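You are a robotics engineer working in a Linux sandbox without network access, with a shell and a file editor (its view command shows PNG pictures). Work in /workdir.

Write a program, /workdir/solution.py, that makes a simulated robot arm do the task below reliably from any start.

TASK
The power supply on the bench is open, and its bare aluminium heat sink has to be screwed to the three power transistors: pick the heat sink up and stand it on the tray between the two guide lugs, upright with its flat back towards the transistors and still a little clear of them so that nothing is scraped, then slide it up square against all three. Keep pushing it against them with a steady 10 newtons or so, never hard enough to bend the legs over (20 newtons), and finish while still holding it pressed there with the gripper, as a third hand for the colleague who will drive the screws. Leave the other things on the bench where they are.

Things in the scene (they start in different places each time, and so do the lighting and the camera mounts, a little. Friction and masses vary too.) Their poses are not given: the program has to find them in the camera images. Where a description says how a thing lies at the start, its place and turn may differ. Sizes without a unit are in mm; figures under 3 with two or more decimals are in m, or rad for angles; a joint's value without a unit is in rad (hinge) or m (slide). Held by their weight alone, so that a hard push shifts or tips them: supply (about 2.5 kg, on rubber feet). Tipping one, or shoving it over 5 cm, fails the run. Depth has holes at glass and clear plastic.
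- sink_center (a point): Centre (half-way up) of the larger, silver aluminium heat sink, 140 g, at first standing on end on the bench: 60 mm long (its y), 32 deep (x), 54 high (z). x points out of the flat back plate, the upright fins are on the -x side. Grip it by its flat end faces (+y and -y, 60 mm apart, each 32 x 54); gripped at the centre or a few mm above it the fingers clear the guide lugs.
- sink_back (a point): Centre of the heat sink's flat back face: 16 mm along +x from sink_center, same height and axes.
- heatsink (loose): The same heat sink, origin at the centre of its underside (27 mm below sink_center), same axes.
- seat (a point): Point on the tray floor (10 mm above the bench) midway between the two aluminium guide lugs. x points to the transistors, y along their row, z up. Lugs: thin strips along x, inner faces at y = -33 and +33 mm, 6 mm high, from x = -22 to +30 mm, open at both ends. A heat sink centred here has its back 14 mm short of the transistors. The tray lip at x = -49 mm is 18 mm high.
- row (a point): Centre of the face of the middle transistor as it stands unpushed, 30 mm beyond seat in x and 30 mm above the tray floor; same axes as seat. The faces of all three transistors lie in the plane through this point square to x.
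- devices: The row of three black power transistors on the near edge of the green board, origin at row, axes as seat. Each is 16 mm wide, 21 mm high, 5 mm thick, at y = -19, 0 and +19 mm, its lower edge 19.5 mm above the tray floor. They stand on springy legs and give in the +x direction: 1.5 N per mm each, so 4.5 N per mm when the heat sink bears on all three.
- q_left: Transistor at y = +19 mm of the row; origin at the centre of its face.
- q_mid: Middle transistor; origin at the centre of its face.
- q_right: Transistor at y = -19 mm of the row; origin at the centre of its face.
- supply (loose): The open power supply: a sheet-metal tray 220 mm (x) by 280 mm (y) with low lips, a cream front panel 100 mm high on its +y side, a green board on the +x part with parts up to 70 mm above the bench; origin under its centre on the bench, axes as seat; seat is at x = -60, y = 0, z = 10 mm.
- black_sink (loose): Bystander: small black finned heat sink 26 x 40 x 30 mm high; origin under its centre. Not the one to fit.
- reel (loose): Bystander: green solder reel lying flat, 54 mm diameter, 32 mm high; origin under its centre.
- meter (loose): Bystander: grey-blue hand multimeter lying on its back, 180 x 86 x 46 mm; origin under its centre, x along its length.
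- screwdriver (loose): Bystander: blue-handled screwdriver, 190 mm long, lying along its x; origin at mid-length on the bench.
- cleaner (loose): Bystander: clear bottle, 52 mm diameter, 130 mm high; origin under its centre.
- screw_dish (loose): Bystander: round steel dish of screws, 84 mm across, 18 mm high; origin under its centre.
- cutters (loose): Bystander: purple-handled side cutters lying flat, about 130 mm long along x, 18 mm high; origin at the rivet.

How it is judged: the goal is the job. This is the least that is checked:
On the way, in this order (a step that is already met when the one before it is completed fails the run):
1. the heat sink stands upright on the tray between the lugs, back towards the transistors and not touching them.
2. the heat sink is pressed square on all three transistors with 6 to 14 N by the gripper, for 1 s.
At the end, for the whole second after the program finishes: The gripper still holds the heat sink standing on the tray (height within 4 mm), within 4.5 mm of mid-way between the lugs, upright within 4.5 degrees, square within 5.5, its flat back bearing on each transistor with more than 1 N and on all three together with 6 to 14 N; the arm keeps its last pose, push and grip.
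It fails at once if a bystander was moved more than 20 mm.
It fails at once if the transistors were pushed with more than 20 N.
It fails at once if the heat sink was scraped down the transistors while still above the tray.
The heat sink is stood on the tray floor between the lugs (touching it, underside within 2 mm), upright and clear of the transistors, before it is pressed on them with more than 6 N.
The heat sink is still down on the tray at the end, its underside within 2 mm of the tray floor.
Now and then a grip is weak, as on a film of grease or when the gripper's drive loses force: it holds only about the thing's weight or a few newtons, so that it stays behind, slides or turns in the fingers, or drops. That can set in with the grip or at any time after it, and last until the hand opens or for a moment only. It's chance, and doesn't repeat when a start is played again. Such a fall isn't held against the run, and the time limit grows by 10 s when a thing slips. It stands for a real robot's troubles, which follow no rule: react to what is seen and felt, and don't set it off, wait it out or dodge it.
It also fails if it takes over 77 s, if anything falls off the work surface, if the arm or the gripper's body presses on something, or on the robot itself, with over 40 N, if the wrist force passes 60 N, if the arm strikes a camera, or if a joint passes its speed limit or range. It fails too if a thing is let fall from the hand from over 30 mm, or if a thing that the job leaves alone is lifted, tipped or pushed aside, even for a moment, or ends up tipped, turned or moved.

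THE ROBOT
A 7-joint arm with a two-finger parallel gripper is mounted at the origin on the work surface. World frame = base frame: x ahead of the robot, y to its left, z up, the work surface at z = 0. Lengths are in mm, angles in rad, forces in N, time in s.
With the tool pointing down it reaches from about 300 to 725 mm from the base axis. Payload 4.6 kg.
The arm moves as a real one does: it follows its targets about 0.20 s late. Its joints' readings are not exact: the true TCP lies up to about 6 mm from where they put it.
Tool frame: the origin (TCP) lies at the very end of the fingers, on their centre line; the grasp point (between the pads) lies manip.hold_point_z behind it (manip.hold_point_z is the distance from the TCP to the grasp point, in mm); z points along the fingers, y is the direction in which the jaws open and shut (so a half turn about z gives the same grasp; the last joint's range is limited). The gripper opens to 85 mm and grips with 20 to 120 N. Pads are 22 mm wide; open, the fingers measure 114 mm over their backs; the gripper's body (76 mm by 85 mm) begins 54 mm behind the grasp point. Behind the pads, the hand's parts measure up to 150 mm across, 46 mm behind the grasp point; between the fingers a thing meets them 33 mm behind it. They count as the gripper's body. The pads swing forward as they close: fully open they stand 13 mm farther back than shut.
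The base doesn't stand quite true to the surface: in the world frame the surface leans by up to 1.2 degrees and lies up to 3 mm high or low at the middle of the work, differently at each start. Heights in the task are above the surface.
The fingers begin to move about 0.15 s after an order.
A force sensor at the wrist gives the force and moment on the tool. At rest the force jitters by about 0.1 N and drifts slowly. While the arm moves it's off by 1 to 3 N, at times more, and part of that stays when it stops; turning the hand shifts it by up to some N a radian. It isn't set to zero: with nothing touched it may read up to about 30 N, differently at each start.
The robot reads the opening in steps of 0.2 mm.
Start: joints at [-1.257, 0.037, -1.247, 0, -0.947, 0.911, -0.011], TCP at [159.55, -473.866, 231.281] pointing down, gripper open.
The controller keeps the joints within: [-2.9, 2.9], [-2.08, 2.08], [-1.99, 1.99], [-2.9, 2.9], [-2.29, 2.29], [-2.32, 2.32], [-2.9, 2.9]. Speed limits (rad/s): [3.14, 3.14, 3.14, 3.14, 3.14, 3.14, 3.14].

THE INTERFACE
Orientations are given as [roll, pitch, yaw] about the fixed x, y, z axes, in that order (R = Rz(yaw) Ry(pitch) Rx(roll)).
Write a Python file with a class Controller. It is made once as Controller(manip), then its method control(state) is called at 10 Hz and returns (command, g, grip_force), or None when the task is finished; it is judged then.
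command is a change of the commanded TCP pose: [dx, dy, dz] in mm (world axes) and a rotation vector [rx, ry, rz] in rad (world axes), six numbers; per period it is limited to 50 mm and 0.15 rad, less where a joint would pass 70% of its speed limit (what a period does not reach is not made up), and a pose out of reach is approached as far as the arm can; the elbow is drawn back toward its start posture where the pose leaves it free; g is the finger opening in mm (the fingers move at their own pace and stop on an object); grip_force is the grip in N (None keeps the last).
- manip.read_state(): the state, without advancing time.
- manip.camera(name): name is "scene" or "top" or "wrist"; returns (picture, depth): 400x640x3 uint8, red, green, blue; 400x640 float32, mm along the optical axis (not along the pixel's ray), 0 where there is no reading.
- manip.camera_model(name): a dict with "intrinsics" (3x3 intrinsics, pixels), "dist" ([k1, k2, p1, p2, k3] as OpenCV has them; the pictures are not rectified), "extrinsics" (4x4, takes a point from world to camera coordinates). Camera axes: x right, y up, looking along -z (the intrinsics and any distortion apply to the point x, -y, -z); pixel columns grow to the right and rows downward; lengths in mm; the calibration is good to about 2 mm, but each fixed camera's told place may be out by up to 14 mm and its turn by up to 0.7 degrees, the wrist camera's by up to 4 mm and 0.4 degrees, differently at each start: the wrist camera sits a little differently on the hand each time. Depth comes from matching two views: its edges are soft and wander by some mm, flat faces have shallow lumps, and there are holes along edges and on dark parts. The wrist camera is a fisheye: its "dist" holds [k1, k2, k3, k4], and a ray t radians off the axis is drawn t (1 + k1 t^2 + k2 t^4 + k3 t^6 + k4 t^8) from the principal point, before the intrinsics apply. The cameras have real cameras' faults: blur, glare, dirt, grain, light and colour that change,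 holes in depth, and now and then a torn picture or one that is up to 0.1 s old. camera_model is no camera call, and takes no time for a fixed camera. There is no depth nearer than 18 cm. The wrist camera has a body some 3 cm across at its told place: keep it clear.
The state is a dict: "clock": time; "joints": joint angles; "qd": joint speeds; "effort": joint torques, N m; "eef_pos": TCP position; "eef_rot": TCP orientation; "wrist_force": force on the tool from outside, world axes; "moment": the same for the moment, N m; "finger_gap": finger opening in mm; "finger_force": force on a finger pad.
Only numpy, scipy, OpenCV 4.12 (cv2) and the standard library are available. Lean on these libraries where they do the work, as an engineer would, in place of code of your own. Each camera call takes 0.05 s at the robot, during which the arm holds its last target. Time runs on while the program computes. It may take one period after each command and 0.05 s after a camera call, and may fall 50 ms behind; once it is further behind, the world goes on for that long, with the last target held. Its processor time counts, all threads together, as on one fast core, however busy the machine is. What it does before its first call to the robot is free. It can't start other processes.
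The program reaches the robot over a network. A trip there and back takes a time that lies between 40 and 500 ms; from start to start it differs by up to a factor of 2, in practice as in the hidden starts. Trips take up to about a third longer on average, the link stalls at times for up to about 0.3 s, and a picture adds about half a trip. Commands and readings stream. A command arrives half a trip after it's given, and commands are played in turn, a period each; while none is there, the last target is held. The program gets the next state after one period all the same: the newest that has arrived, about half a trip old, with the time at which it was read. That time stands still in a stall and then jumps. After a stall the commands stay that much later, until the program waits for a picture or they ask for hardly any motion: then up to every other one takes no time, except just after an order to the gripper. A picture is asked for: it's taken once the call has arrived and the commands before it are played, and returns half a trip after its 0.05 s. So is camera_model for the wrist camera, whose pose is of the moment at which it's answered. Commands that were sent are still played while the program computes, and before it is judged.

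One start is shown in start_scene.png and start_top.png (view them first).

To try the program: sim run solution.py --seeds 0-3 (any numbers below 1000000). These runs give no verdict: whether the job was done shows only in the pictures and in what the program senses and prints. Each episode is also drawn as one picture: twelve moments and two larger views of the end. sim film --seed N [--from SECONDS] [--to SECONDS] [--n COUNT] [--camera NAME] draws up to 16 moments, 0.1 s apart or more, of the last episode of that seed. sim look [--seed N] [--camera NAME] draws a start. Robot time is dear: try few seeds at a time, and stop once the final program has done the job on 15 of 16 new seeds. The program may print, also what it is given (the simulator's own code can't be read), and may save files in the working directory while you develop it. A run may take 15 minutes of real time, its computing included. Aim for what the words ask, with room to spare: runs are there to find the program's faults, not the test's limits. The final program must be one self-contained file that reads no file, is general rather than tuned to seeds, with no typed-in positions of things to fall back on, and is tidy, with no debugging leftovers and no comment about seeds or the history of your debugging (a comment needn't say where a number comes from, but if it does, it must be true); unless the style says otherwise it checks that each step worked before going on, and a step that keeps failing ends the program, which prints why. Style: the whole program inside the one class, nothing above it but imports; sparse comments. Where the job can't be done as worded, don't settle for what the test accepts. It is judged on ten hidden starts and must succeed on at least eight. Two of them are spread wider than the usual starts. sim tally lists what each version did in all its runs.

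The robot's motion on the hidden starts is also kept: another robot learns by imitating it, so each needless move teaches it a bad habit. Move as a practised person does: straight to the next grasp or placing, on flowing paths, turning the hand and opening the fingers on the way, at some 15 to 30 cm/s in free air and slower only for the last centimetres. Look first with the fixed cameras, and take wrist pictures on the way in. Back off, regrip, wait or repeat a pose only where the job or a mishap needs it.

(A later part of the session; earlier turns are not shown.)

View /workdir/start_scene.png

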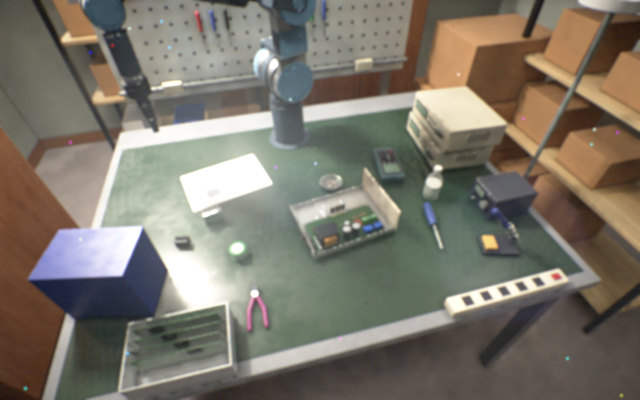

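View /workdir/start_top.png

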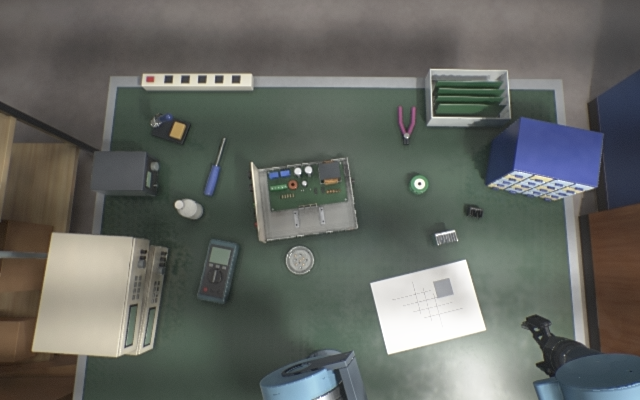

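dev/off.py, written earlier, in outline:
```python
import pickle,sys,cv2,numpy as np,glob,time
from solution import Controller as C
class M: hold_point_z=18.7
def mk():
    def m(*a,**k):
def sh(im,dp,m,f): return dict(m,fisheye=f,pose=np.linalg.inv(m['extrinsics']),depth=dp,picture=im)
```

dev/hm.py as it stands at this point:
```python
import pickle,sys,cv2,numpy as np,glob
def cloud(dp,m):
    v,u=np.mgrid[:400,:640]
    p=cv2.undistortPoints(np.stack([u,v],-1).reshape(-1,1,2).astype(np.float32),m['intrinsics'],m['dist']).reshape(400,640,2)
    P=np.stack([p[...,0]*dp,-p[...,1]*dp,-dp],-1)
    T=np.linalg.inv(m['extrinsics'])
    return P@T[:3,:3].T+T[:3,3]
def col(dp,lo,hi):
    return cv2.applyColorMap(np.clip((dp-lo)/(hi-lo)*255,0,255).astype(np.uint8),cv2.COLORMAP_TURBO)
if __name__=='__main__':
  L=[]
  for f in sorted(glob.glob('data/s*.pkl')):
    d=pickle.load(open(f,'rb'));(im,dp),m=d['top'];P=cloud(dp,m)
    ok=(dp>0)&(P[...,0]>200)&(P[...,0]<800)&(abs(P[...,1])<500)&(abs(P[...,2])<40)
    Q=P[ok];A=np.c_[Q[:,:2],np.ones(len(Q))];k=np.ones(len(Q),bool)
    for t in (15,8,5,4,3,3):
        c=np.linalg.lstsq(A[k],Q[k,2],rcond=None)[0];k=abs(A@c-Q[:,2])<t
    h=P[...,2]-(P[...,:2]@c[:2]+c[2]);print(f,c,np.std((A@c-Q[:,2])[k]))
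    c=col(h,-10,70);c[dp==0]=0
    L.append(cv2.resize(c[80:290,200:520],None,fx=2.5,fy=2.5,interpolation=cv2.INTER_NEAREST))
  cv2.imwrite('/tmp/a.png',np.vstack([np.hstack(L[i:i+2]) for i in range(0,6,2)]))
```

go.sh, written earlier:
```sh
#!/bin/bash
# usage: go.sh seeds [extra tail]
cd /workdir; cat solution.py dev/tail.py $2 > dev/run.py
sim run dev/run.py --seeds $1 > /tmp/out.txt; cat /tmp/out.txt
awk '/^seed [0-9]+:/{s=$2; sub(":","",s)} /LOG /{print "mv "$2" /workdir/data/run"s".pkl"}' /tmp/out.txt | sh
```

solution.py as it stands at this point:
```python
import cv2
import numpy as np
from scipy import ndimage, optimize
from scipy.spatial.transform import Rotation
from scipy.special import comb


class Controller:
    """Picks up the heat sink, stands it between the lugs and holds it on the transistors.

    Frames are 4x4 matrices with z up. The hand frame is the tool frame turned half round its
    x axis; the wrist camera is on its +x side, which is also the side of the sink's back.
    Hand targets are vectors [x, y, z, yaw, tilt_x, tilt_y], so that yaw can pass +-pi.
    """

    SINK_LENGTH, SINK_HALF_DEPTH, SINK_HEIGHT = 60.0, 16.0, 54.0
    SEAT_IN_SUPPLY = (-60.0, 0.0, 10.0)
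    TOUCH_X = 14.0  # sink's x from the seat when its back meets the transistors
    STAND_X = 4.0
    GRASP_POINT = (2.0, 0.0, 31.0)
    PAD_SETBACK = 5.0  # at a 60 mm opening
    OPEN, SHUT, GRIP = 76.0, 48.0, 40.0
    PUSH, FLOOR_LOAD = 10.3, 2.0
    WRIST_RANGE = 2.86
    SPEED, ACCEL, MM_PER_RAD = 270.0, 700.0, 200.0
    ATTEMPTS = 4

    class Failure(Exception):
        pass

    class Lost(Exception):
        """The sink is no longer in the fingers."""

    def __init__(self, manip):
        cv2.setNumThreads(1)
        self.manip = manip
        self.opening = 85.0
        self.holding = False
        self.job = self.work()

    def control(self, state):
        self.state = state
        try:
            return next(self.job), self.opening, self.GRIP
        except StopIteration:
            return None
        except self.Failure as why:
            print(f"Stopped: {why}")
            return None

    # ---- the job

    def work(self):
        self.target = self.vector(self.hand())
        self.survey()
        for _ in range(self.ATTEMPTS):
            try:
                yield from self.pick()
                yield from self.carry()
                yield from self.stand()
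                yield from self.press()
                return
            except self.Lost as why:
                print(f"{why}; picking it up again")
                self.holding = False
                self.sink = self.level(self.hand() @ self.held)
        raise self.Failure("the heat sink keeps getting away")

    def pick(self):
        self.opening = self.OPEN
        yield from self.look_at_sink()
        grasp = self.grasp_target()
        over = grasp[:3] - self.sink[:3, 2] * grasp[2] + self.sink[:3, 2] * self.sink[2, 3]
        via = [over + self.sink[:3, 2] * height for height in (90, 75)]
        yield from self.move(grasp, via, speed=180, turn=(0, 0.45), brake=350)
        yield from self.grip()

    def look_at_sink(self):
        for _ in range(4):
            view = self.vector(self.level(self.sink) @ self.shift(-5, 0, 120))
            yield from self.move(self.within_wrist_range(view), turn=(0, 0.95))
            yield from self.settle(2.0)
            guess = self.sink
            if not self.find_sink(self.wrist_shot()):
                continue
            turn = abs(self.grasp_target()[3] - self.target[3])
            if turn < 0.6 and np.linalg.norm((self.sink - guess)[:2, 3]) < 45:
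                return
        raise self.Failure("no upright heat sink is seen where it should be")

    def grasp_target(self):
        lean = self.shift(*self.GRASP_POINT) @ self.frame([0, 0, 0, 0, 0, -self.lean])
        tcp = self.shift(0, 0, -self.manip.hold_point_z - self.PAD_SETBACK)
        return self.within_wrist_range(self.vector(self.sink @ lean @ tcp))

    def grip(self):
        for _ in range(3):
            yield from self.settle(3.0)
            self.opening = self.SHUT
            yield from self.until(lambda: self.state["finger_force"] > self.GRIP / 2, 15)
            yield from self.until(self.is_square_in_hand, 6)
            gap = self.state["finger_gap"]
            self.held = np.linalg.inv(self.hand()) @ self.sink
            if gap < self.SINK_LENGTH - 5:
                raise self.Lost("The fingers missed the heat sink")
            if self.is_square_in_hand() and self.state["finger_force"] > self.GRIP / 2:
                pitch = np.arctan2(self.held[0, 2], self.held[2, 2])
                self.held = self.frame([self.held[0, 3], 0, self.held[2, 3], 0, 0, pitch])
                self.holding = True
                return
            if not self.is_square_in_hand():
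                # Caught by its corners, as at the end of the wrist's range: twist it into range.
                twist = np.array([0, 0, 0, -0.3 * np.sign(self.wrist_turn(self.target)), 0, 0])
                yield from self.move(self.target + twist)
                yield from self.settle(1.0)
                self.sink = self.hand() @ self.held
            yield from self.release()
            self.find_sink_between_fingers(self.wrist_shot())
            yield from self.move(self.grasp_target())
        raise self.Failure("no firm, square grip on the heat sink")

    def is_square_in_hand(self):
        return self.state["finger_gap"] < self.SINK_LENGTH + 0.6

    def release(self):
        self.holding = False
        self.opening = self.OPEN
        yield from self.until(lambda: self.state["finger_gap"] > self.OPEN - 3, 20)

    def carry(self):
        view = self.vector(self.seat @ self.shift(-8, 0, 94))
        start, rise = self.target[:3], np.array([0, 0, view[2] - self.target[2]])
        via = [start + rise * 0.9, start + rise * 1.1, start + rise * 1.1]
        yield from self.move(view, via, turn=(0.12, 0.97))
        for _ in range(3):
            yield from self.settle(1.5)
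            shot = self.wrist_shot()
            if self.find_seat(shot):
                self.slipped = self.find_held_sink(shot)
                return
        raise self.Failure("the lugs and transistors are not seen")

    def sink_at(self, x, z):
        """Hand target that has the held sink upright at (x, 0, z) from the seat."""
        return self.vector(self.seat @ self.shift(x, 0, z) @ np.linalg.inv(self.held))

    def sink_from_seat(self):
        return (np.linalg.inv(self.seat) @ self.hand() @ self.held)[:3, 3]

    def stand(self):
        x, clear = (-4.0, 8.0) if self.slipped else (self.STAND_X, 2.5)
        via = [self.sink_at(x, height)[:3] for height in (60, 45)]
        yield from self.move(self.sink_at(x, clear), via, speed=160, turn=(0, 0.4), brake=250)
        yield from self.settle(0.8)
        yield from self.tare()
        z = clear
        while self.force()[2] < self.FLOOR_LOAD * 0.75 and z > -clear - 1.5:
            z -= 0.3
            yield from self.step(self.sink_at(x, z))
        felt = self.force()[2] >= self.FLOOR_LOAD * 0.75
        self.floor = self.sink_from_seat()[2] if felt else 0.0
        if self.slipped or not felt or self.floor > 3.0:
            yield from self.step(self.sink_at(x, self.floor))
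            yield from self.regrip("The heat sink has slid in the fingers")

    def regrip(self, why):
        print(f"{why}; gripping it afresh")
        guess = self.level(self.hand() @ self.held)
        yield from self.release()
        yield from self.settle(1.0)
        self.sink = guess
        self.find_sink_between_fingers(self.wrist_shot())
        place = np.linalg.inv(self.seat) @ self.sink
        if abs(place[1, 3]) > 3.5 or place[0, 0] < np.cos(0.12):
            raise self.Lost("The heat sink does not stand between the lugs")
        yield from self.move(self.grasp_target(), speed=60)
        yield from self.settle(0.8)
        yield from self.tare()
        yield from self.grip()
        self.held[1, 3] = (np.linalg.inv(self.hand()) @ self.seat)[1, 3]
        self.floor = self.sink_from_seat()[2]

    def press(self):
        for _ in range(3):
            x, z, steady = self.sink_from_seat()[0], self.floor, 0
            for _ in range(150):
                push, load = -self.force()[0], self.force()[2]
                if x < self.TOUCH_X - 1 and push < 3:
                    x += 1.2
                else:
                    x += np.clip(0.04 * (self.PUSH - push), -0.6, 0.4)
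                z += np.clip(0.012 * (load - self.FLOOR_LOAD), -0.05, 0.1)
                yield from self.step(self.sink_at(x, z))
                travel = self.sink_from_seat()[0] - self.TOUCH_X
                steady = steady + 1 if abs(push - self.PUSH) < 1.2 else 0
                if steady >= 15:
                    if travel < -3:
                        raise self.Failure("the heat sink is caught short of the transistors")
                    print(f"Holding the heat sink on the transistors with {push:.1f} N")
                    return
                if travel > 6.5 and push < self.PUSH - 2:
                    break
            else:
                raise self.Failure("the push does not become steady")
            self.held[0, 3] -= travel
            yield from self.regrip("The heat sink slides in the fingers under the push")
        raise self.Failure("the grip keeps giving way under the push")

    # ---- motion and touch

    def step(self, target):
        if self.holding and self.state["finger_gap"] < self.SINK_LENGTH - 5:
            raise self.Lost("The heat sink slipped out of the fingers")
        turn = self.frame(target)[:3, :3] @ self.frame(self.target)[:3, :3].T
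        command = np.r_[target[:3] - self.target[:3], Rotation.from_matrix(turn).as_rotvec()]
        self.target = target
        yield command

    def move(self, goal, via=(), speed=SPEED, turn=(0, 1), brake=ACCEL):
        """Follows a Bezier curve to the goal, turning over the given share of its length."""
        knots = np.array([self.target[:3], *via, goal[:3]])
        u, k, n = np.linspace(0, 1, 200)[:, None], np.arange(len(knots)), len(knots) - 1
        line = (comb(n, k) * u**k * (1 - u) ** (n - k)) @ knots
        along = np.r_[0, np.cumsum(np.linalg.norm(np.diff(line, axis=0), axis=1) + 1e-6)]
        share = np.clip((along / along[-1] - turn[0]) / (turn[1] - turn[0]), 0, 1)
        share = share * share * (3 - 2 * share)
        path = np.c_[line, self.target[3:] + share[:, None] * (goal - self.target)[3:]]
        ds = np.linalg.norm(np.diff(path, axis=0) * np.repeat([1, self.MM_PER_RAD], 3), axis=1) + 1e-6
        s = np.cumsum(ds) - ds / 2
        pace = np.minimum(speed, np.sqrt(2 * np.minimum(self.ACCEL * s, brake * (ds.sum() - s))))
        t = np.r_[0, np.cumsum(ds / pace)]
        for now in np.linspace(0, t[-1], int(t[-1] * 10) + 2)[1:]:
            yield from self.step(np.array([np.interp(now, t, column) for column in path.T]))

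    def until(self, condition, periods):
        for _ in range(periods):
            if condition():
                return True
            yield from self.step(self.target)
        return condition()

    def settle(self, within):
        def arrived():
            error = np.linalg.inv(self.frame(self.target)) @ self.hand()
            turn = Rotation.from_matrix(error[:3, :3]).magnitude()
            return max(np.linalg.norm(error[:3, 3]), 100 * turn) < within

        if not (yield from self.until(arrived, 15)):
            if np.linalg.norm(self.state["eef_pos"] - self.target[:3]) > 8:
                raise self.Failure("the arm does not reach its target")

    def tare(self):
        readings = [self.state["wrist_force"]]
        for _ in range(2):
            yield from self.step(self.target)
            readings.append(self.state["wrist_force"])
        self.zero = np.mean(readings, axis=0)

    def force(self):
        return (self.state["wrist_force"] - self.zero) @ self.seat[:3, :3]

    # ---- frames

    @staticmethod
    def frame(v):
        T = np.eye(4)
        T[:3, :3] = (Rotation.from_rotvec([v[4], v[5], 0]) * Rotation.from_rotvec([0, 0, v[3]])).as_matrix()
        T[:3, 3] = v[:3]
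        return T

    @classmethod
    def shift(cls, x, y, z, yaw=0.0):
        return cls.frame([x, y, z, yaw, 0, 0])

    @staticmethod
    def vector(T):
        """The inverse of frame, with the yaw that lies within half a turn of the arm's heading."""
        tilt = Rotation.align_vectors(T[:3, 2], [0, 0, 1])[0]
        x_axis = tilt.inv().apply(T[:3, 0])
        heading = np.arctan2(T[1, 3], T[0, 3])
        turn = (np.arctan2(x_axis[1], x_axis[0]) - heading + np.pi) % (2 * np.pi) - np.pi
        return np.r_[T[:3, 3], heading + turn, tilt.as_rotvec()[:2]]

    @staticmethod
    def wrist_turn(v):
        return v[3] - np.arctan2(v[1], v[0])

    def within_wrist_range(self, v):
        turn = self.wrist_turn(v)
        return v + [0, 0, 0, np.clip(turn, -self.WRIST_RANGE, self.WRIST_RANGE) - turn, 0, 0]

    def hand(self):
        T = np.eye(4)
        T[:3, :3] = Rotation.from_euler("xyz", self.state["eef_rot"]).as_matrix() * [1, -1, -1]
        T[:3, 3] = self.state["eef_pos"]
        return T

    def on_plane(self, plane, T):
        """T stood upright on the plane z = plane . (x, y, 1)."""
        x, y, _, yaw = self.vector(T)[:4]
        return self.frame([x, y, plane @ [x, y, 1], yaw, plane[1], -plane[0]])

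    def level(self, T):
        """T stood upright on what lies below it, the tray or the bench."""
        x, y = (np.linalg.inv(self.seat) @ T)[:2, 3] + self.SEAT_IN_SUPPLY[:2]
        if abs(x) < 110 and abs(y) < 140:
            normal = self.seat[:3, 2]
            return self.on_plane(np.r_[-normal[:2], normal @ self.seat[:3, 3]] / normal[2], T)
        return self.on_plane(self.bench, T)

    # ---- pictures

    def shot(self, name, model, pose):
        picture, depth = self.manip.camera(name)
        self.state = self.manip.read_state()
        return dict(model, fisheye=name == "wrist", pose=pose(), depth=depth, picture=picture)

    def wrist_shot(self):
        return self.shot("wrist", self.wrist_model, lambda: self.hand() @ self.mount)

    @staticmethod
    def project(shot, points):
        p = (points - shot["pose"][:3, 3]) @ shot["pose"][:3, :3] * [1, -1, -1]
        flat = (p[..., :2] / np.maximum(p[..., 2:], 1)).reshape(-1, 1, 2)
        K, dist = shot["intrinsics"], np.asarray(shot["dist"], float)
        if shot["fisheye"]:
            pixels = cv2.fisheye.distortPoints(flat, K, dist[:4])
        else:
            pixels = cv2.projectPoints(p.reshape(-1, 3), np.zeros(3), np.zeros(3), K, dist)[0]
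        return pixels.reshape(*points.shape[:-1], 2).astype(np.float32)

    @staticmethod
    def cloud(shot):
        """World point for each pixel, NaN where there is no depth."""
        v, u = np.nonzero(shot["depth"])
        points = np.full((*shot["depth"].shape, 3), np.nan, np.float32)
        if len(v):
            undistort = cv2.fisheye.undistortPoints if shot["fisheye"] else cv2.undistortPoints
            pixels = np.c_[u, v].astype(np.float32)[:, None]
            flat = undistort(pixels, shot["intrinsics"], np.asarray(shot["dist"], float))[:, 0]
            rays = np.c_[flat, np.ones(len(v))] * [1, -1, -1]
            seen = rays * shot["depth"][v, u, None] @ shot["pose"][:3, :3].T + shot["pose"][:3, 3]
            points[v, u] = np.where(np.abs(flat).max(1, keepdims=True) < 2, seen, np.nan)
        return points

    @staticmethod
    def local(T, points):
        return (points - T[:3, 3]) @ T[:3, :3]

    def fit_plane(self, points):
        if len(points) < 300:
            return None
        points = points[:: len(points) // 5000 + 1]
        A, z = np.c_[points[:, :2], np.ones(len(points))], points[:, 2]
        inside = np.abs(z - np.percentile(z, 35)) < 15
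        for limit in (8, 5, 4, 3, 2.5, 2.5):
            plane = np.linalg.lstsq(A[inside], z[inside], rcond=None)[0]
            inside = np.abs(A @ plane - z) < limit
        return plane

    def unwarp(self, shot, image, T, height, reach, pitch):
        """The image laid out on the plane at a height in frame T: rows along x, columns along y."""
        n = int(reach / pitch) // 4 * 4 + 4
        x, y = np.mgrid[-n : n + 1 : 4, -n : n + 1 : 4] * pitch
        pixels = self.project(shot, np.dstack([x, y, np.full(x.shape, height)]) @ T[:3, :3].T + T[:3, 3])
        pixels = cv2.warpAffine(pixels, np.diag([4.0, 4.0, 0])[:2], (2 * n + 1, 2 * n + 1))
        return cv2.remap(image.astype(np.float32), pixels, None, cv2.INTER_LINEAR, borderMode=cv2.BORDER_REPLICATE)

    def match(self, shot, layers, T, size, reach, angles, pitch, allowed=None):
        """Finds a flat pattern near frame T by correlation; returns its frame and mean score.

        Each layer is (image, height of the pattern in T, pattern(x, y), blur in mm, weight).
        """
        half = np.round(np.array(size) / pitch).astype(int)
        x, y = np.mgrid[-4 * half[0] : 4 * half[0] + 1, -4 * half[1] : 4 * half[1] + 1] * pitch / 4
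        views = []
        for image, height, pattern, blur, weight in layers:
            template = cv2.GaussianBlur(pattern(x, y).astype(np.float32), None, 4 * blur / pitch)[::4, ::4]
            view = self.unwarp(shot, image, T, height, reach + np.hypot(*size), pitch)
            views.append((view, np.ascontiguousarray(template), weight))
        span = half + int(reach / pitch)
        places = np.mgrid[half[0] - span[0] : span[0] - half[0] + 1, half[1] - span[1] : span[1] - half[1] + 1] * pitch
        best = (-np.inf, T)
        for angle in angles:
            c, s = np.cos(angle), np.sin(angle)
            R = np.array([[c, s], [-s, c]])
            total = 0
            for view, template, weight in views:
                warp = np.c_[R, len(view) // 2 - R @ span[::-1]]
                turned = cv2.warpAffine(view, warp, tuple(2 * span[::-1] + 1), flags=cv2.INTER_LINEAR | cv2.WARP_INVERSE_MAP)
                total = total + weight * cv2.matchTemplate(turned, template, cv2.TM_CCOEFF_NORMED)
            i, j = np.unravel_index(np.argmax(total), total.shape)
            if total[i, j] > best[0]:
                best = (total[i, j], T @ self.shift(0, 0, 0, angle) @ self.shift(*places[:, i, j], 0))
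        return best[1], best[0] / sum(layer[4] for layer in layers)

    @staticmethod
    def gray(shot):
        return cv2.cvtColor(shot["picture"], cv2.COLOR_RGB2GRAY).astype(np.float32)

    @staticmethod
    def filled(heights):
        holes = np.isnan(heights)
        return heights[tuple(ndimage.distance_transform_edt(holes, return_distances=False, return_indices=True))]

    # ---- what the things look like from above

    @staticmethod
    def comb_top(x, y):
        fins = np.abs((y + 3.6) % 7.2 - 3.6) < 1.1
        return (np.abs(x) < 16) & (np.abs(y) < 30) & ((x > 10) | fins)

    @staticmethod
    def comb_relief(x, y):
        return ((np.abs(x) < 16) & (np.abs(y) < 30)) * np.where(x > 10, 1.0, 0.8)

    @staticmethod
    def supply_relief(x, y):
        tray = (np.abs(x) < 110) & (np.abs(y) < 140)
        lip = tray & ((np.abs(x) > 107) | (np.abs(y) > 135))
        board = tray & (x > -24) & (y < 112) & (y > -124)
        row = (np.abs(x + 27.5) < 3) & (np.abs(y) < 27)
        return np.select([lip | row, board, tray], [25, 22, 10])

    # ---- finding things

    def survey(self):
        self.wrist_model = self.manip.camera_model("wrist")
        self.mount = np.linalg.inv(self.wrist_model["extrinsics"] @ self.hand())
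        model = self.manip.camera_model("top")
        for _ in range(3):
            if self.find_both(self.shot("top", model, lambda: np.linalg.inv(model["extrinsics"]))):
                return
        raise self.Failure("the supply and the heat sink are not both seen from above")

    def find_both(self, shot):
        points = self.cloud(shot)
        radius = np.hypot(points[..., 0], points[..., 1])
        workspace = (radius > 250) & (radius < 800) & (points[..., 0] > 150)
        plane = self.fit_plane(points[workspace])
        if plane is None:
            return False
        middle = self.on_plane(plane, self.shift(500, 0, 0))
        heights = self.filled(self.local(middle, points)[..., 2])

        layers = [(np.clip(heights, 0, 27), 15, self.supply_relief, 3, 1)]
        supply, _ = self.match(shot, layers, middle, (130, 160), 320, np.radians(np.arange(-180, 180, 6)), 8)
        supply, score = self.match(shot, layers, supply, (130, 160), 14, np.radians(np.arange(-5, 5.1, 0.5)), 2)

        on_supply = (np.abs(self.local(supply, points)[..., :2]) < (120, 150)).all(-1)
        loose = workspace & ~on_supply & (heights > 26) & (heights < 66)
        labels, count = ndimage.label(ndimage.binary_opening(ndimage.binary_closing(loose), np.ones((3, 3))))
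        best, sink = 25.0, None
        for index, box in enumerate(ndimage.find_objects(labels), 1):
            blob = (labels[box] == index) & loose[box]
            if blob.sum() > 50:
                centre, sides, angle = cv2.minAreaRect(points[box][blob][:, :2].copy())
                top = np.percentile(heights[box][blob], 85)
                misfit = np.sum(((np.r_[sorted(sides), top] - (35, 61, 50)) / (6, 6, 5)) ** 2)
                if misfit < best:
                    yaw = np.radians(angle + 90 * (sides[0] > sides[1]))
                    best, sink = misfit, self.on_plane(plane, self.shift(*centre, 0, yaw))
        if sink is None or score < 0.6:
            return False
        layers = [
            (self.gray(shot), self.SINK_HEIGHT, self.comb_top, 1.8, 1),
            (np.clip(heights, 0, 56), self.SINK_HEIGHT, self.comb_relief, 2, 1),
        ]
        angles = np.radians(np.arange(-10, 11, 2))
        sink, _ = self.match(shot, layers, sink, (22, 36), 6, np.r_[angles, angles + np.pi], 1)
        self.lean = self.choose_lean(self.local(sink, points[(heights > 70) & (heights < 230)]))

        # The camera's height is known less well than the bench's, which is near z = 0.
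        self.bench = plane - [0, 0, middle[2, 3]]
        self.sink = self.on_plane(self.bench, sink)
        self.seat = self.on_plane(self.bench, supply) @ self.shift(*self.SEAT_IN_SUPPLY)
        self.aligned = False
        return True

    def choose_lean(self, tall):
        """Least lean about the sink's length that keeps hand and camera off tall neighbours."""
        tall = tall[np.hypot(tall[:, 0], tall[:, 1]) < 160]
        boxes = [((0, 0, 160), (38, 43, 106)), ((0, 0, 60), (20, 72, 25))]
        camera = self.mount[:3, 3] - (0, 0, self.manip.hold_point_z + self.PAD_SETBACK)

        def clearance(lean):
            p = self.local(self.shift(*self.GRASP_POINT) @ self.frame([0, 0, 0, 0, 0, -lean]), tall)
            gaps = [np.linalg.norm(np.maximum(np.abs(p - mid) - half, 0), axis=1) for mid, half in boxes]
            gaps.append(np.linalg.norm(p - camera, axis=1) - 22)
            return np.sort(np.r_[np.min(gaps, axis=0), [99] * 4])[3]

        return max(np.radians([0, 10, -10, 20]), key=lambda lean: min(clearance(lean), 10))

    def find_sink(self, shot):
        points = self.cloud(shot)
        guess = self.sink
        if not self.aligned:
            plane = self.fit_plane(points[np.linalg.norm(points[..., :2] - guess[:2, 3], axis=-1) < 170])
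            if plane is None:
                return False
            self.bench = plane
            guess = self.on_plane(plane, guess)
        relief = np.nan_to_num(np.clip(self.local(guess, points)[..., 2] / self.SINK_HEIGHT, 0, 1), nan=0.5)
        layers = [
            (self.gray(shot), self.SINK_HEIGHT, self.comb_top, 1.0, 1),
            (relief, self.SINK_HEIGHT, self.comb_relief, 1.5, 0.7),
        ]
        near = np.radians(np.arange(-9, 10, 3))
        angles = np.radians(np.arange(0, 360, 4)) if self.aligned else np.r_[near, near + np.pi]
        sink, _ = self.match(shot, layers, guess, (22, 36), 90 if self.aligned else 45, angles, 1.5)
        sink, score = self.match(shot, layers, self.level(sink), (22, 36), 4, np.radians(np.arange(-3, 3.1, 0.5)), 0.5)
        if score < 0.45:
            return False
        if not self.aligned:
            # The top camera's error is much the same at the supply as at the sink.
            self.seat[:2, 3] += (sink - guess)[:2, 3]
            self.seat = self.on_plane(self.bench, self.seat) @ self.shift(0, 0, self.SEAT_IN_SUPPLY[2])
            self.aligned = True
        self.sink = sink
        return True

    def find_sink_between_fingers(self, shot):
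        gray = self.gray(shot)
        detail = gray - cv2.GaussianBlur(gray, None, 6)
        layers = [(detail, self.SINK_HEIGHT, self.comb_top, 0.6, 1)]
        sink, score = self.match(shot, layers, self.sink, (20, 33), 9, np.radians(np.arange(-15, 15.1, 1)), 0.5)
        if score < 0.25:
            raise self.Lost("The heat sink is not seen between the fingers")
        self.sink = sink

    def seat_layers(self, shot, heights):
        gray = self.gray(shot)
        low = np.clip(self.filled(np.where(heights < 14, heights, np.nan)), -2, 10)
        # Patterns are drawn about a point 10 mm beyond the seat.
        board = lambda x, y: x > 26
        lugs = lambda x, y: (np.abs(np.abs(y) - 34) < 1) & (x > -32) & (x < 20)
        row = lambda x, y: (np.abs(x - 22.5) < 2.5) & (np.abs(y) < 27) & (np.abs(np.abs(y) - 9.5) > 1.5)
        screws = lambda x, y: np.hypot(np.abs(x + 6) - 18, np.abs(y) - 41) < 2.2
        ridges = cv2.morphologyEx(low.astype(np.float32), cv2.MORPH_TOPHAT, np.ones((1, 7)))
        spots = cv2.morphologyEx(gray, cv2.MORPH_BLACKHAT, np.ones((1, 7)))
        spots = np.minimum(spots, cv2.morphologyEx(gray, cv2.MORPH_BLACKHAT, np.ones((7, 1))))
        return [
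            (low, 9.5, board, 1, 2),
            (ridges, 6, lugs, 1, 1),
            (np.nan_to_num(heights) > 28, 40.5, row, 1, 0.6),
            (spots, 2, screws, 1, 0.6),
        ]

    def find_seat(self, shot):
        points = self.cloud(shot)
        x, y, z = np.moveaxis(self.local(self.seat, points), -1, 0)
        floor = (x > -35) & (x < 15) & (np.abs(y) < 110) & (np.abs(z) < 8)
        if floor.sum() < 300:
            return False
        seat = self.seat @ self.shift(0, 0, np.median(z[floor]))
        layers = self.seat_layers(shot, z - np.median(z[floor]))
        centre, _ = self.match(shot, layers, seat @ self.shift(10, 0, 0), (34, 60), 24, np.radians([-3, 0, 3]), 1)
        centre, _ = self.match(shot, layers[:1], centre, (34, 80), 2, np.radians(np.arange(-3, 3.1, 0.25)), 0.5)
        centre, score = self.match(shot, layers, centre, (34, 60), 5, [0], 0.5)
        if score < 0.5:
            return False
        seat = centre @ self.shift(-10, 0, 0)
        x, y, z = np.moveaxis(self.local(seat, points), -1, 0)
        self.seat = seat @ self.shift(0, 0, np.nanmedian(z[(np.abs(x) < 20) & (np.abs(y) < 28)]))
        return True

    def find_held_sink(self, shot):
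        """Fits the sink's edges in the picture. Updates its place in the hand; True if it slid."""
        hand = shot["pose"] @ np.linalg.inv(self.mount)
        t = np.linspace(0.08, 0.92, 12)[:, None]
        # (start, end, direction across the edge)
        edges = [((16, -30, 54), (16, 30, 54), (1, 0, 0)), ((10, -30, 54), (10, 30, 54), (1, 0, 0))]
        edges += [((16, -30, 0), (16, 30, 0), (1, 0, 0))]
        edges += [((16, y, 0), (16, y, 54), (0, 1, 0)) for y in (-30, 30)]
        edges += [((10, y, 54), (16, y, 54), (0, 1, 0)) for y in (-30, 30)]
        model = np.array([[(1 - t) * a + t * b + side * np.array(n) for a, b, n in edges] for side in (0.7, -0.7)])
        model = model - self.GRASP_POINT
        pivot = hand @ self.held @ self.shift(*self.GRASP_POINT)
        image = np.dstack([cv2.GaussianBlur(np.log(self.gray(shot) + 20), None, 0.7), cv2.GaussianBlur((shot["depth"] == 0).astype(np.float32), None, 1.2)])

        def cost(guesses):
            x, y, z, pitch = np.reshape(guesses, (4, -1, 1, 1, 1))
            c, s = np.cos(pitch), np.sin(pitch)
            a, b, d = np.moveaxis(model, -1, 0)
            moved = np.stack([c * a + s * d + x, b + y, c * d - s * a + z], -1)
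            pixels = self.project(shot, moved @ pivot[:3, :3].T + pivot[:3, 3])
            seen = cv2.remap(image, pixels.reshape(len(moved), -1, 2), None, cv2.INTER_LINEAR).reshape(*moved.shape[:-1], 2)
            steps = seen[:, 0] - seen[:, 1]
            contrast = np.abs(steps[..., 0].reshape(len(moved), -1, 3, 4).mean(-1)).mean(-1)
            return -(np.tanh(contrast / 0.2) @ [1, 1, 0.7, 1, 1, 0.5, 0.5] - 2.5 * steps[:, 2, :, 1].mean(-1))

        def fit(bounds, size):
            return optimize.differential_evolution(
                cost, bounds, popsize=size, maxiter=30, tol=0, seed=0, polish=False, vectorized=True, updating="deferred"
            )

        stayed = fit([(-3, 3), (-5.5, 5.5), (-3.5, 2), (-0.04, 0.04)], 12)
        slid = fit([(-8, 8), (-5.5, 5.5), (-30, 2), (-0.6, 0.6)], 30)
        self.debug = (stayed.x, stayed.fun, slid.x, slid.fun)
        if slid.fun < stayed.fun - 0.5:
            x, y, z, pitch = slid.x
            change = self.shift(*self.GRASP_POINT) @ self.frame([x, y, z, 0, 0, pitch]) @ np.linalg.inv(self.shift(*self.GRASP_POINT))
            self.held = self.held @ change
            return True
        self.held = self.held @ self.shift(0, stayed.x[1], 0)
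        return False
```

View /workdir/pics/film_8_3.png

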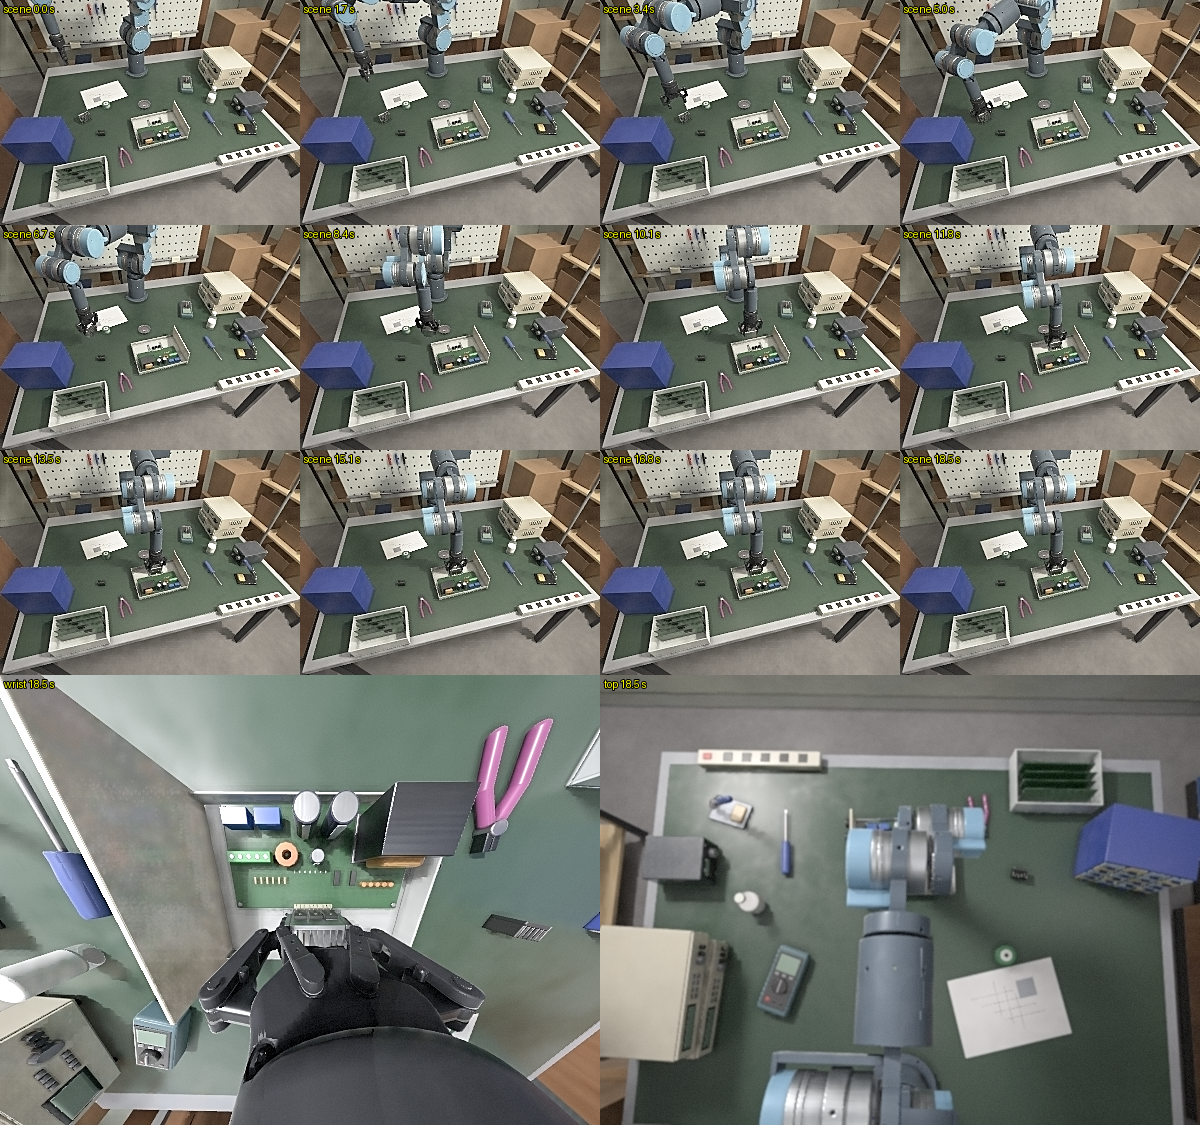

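```bash
cd /workdir; cat > dev/sup.py <<'E'
import sys;sys.path.insert(0,'dev')
from off import *
from hm import col
L=[]
for f in ['data/s2_.pkl','data/s11_.pkl']:
    d=pickle.load(open(f,'rb'));(im,dp),m=d['top'];c=mk();s=sh(im,dp,m,False)
    calls=[];om=c.match
    def mm(*a,**k):
        r=om(*a,**k);calls.append((a,r));return r
    c.match=mm;c.find_both(s)
    a,(T,_)=calls[1];v=col(c.unwarp(s,a[1][0][0],T,15,190,.6),0,27);n=len(v)//2
    cv2.rectangle(v,(n-233,n-183),(n+233,n+183),(255,255,255));cv2.line(v,(n,0),(n,2*n),(255,255,255));L.append(v)
cv2.imwrite('/tmp/a.png',np.hstack(L))
E
python3 dev/sup.py
```

View /tmp/a.png

```text
   match [546.46 -50.76  11.13 -12.     0.94  -0.4 ] 0.783 0.066s
   match [542.15 -51.96  11.08 -11.     0.94  -0.4 ] 0.81 0.126s
   match [ 625.73 -308.41    7.45  -27.1     0.94   -0.4 ] 0.857 0.025s
   match [489.64 182.13  -1.78 -12.    -0.47   0.03] 0.801 0.064s
   match [488.55 186.47  -1.81 -12.5   -0.47   0.03] 0.809 0.165s
   match [ 521.03 -452.62    3.39 -203.38   -0.47    0.03] 0.816 0.026s
```

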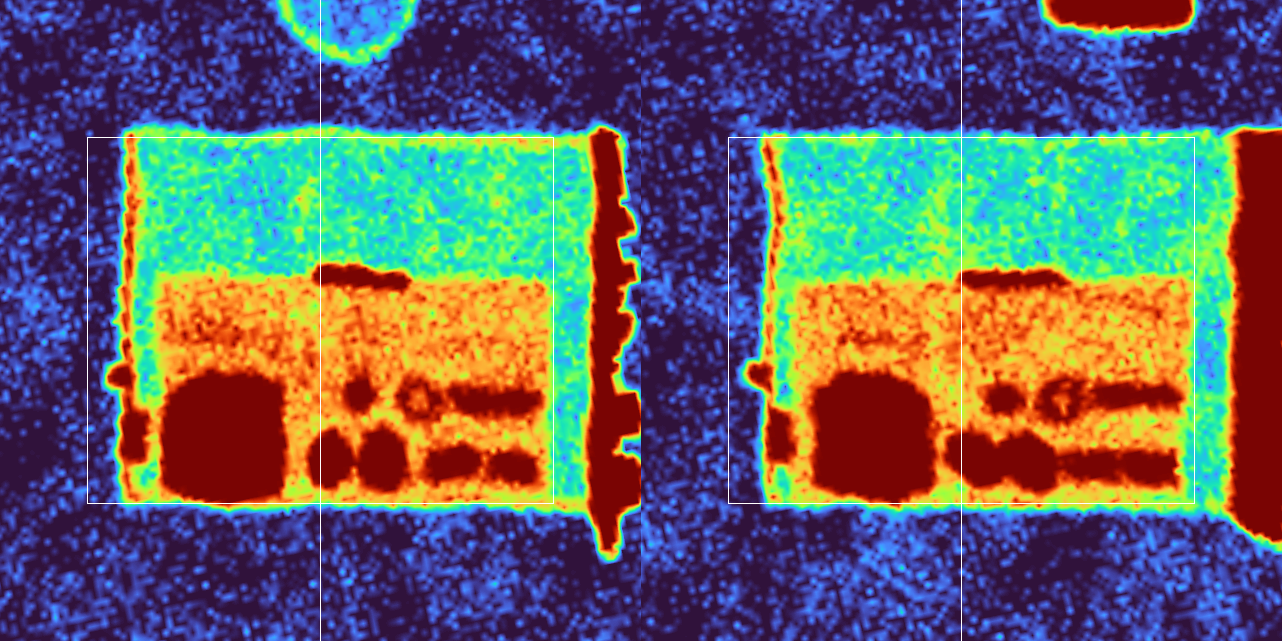

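```bash
cd /workdir; python3 - <<'E'
s=open('solution.py').read()
def R(a,b):
    global s
    assert a in s,a
    s=s.replace(a,b)
R('''        return np.select([lip | row, board, tray], [25, 22, 10])''','''        panel = (np.abs(x) < 110) & (y > 137)
        return np.select([panel | row, board, lip, tray], [27, 21, 18, 10])''')
R('(np.abs(y) > 135))','(y < -136))')
R('(130, 160)','(128, 152)')
R('''        share = np.clip((along / along[-1] - turn[0]) / (turn[1] - turn[0]), 0, 1)
        share = share * share * (3 - 2 * share)
''','''        phase = (along / along[-1] - turn[0]) / (turn[1] - turn[0])
        share = np.cumsum(np.clip(np.minimum(phase, 1 - phase), 0, 0.12) * np.diff(along, prepend=0))
        share /= share[-1]
''')
R('''        ds = np.linalg.norm(np.diff(path, axis=0) * np.repeat([1, self.MM_PER_RAD], 3), axis=1) + 1e-6
''','''        ds = np.maximum(np.diff(along), self.MM_PER_RAD * np.linalg.norm(np.diff(path[:, 3:], axis=0), axis=1))
''')
R('270.0, 700.0, 200.0','270.0, 700.0, 190.0')
R('''        while self.force()[2] < self.FLOOR_LOAD * 0.75 and z > -clear - 1.5:
            z -= 0.3
            yield from self.step(self.sink_at(x, z))
        felt = self.force()[2] >= self.FLOOR_LOAD * 0.75
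''','''        while self.force()[2] < self.TOUCH and z > -clear - 1.5:
            # The arm is stiff and the readings late: the target stays close below the last reading.
            z = max(z - 0.3, min(z - 0.05, self.sink_from_seat()[2] - 1.2))
            yield from self.step(self.sink_at(x, z))
        felt = self.force()[2] >= self.TOUCH
''')
R('PUSH, FLOOR_LOAD = 10.3, 2.0','PUSH, FLOOR_LOAD, TOUCH = 10.3, 2.5, 1.2')
R('''self.floor, 0
            for _ in range(150):''','''self.floor - 0.2, 0
            for period in range(150):''')
R('''                z += np.clip(0.012 * (load - self.FLOOR_LOAD), -0.05, 0.1)
''','''                if period >= 8:
                    z += -0.03 if load < 0.7 else min(0.006 * (load - self.FLOOR_LOAD), 0.05)
''')
R("(self.STAND_X, 2.5)","(self.STAND_X, 3.0)")
R("self.floor > 3.0","self.floor > 3.5")
open('solution.py','w').write(s)
E
OMP_NUM_THREADS=1 python3 dev/off.py | grep -v match | head -8; for s in 11 39 48 57; do dev/go.sh $s; done
```

```text
data/s0_862.pkl True [ 555.93 -167.41   -2.45  -73.03    0.75    0.25] [654.23  12.71   9.48 -14.5    0.75   0.25] 0.0 0.21028426
data/s11_.pkl True [ 521.03 -452.62    3.69 -203.38   -0.47    0.03] [436.76 221.64   8.22 -13.5   -0.47   0.03] 0.0 0.22409603900000008
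data/s2_.pkl True [ 625.73 -308.41   -4.19  -27.1     0.94   -0.4 ] [487.8  -18.6    9.61 -11.5    0.94  -0.4 ] 0.0 0.189398214
data/s6_.pkl True [ 514.77 -232.35    0.99  -33.42   -0.29    0.76] [441.97 115.52  10.18  -3.    -0.29   0.76] 0.0 0.181912831
data/s7_.pkl True [ 378.78 -402.68   -8.2    22.33    0.87   -0.98] [463.73 115.92  11.15  -7.5    0.87  -0.98] 0.0 0.22082209799999997
data/s9_.pkl True [ 535.03 -164.64    1.02  -22.43   -0.51    0.75] [533.46  84.41   8.81   7.5   -0.51   0.75] 0.0 0.18439811000000006
True [ 611.01 -310.89   -9.14  -28.6     0.72    0.41] 0.07399600100000003
True [ 611.01 -310.89   -9.14  -29.1     0.72    0.41]
seed 11: ran (19.36 s, 0.54 s of it while the program computed)
  peaks (forces smoothed over 0.04 s; joint_speed as a share of its limit): {'wrist_N': 15.36, 'joint_speed': 0.53}
  printed:
    0.3 top [0.89, 0.89, 0.84] True [ 520.13 -452.34    3.54 -204.29] [436.76 221.63   8.3  -13.5 ] 0.0
    3.6 sink [0.76, 0.77] True [ 534.88 -451.65   -5.36 -203.29    0.14   -0.23] turn -163
    10.2 seat [0.78, 0.86, 0.78] True [-5.   -2.96 -5.81 -0.25]
    10.2 held [] False (array([-1.77, -1.11, -1.54, -0.  ]), np.float64(-6.22615772485733), array([-1.65, -0.94, -1.22, -0.  ]), np.float64(-6.210560005903244)) [ 0.   -1.11  0.  ]
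    13.5 stood [] floor 1.26 [-0.12  0.05  1.39]
    Holding the heat sink on the transistors with 9.7 N
    17.9 pressed [] [17.05 -0.33  1.22] [-10.07   2.09   3.79] gap 59.658
    LOG /workdir/data/r_21392888.pkl
seed 11 drawn, picture: /workdir/pics/film_9_11.png
1 run
seed 39: stopped at 2.58 s: the arm or the gripper's body pressed on something with over 40 N (gripper body on drawers_c0) (2.58 s, 0.2 s of it while the program computed)
  peaks (forces smoothed over 0.04 s; joint_speed as a share of its limit): {'wrist_N': 42.54, 'joint_speed': 0.3}
  printed:
    0.4 top [0.85, 0.87, 0.27] True [ 596.36 -497.98   -1.87  -59.3 ] [468.61   8.76   9.55  -5.5 ] 0.0
seed 39 drawn, picture: /workdir/pics/film_10_39.png
1 run
seed 48: ran (18.27 s, 0.64 s of it while the program computed)
  peaks (forces smoothed over 0.04 s; joint_speed as a share of its limit): {'wrist_N': 14.12, 'joint_speed': 0.15}
  printed:
    0.2 top [0.86, 0.85, 0.89] True [ 541.14 -358.38    6.22  -44.26] [589.9    6.14   9.98   5.5 ] 0.0
    3.2 sink [0.72, 0.75] True [ 537.39 -349.73   -3.55  -43.26   -0.77    0.38] turn -10
    8.2 seat [0.78, 0.88, 0.78] True [-7.    8.96  0.57  0.25]
    8.2 held [] False (array([0.57, 1.15, 1.96, 0.01]), np.float64(-5.618556553125382), array([0.14, 1.04, 1.33, 0.01]), np.float64(-5.487695735692978)) [0.   1.15 0.  ]
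    11.7 stood [] floor 0.84 [-0.06 -0.14  2.2 ]
    Holding the heat sink on the transistors with 9.9 N
    16.8 pressed [] [16.57 -0.97  0.86] [-10.08   0.5    4.29] gap 59.658
    LOG /workdir/data/r_21433296.pkl
seed 48 drawn, picture: /workdir/pics/film_11_48.png
1 run
seed 57: ran (18.17 s, 0.65 s of it while the program computed)
  peaks (forces smoothed over 0.04 s; joint_speed as a share of its limit): {'wrist_N': 20.44, 'joint_speed': 0.39}
  printed:
    0.2 top [0.86, 0.85, 0.61] True [ 325.44 -305.95   -3.16   56.87] [610.8  156.22  11.91  -5.  ] 0.0
    3.1 sink [0.52, 0.52] True [ 322.51 -304.04   -2.98   57.37    0.5     0.29] turn 101
    8.4 seat [0.75, 0.86, 0.76] True [-5.5  -4.58  0.81  0.5 ]
    8.4 held [] False (array([-1.84,  0.07, -2.11, -0.01]), np.float64(-6.4166936576366425), array([-2.19, -0.07, -2.93, -0.01]), np.float64(-6.399138593673706)) [0.   0.07 0.  ]
    11.5 stood [] floor 1.33 [-0.64  0.19  3.15]
    Holding the heat sink on the transistors with 9.8 N
    16.8 pressed [] [17.43 -0.1   1.44] [-10.     1.73   4.52] gap 59.658
    LOG /workdir/data/r_21456140.pkl
seed 57 drawn, picture: /workdir/pics/film_12_57.png
1 run
```

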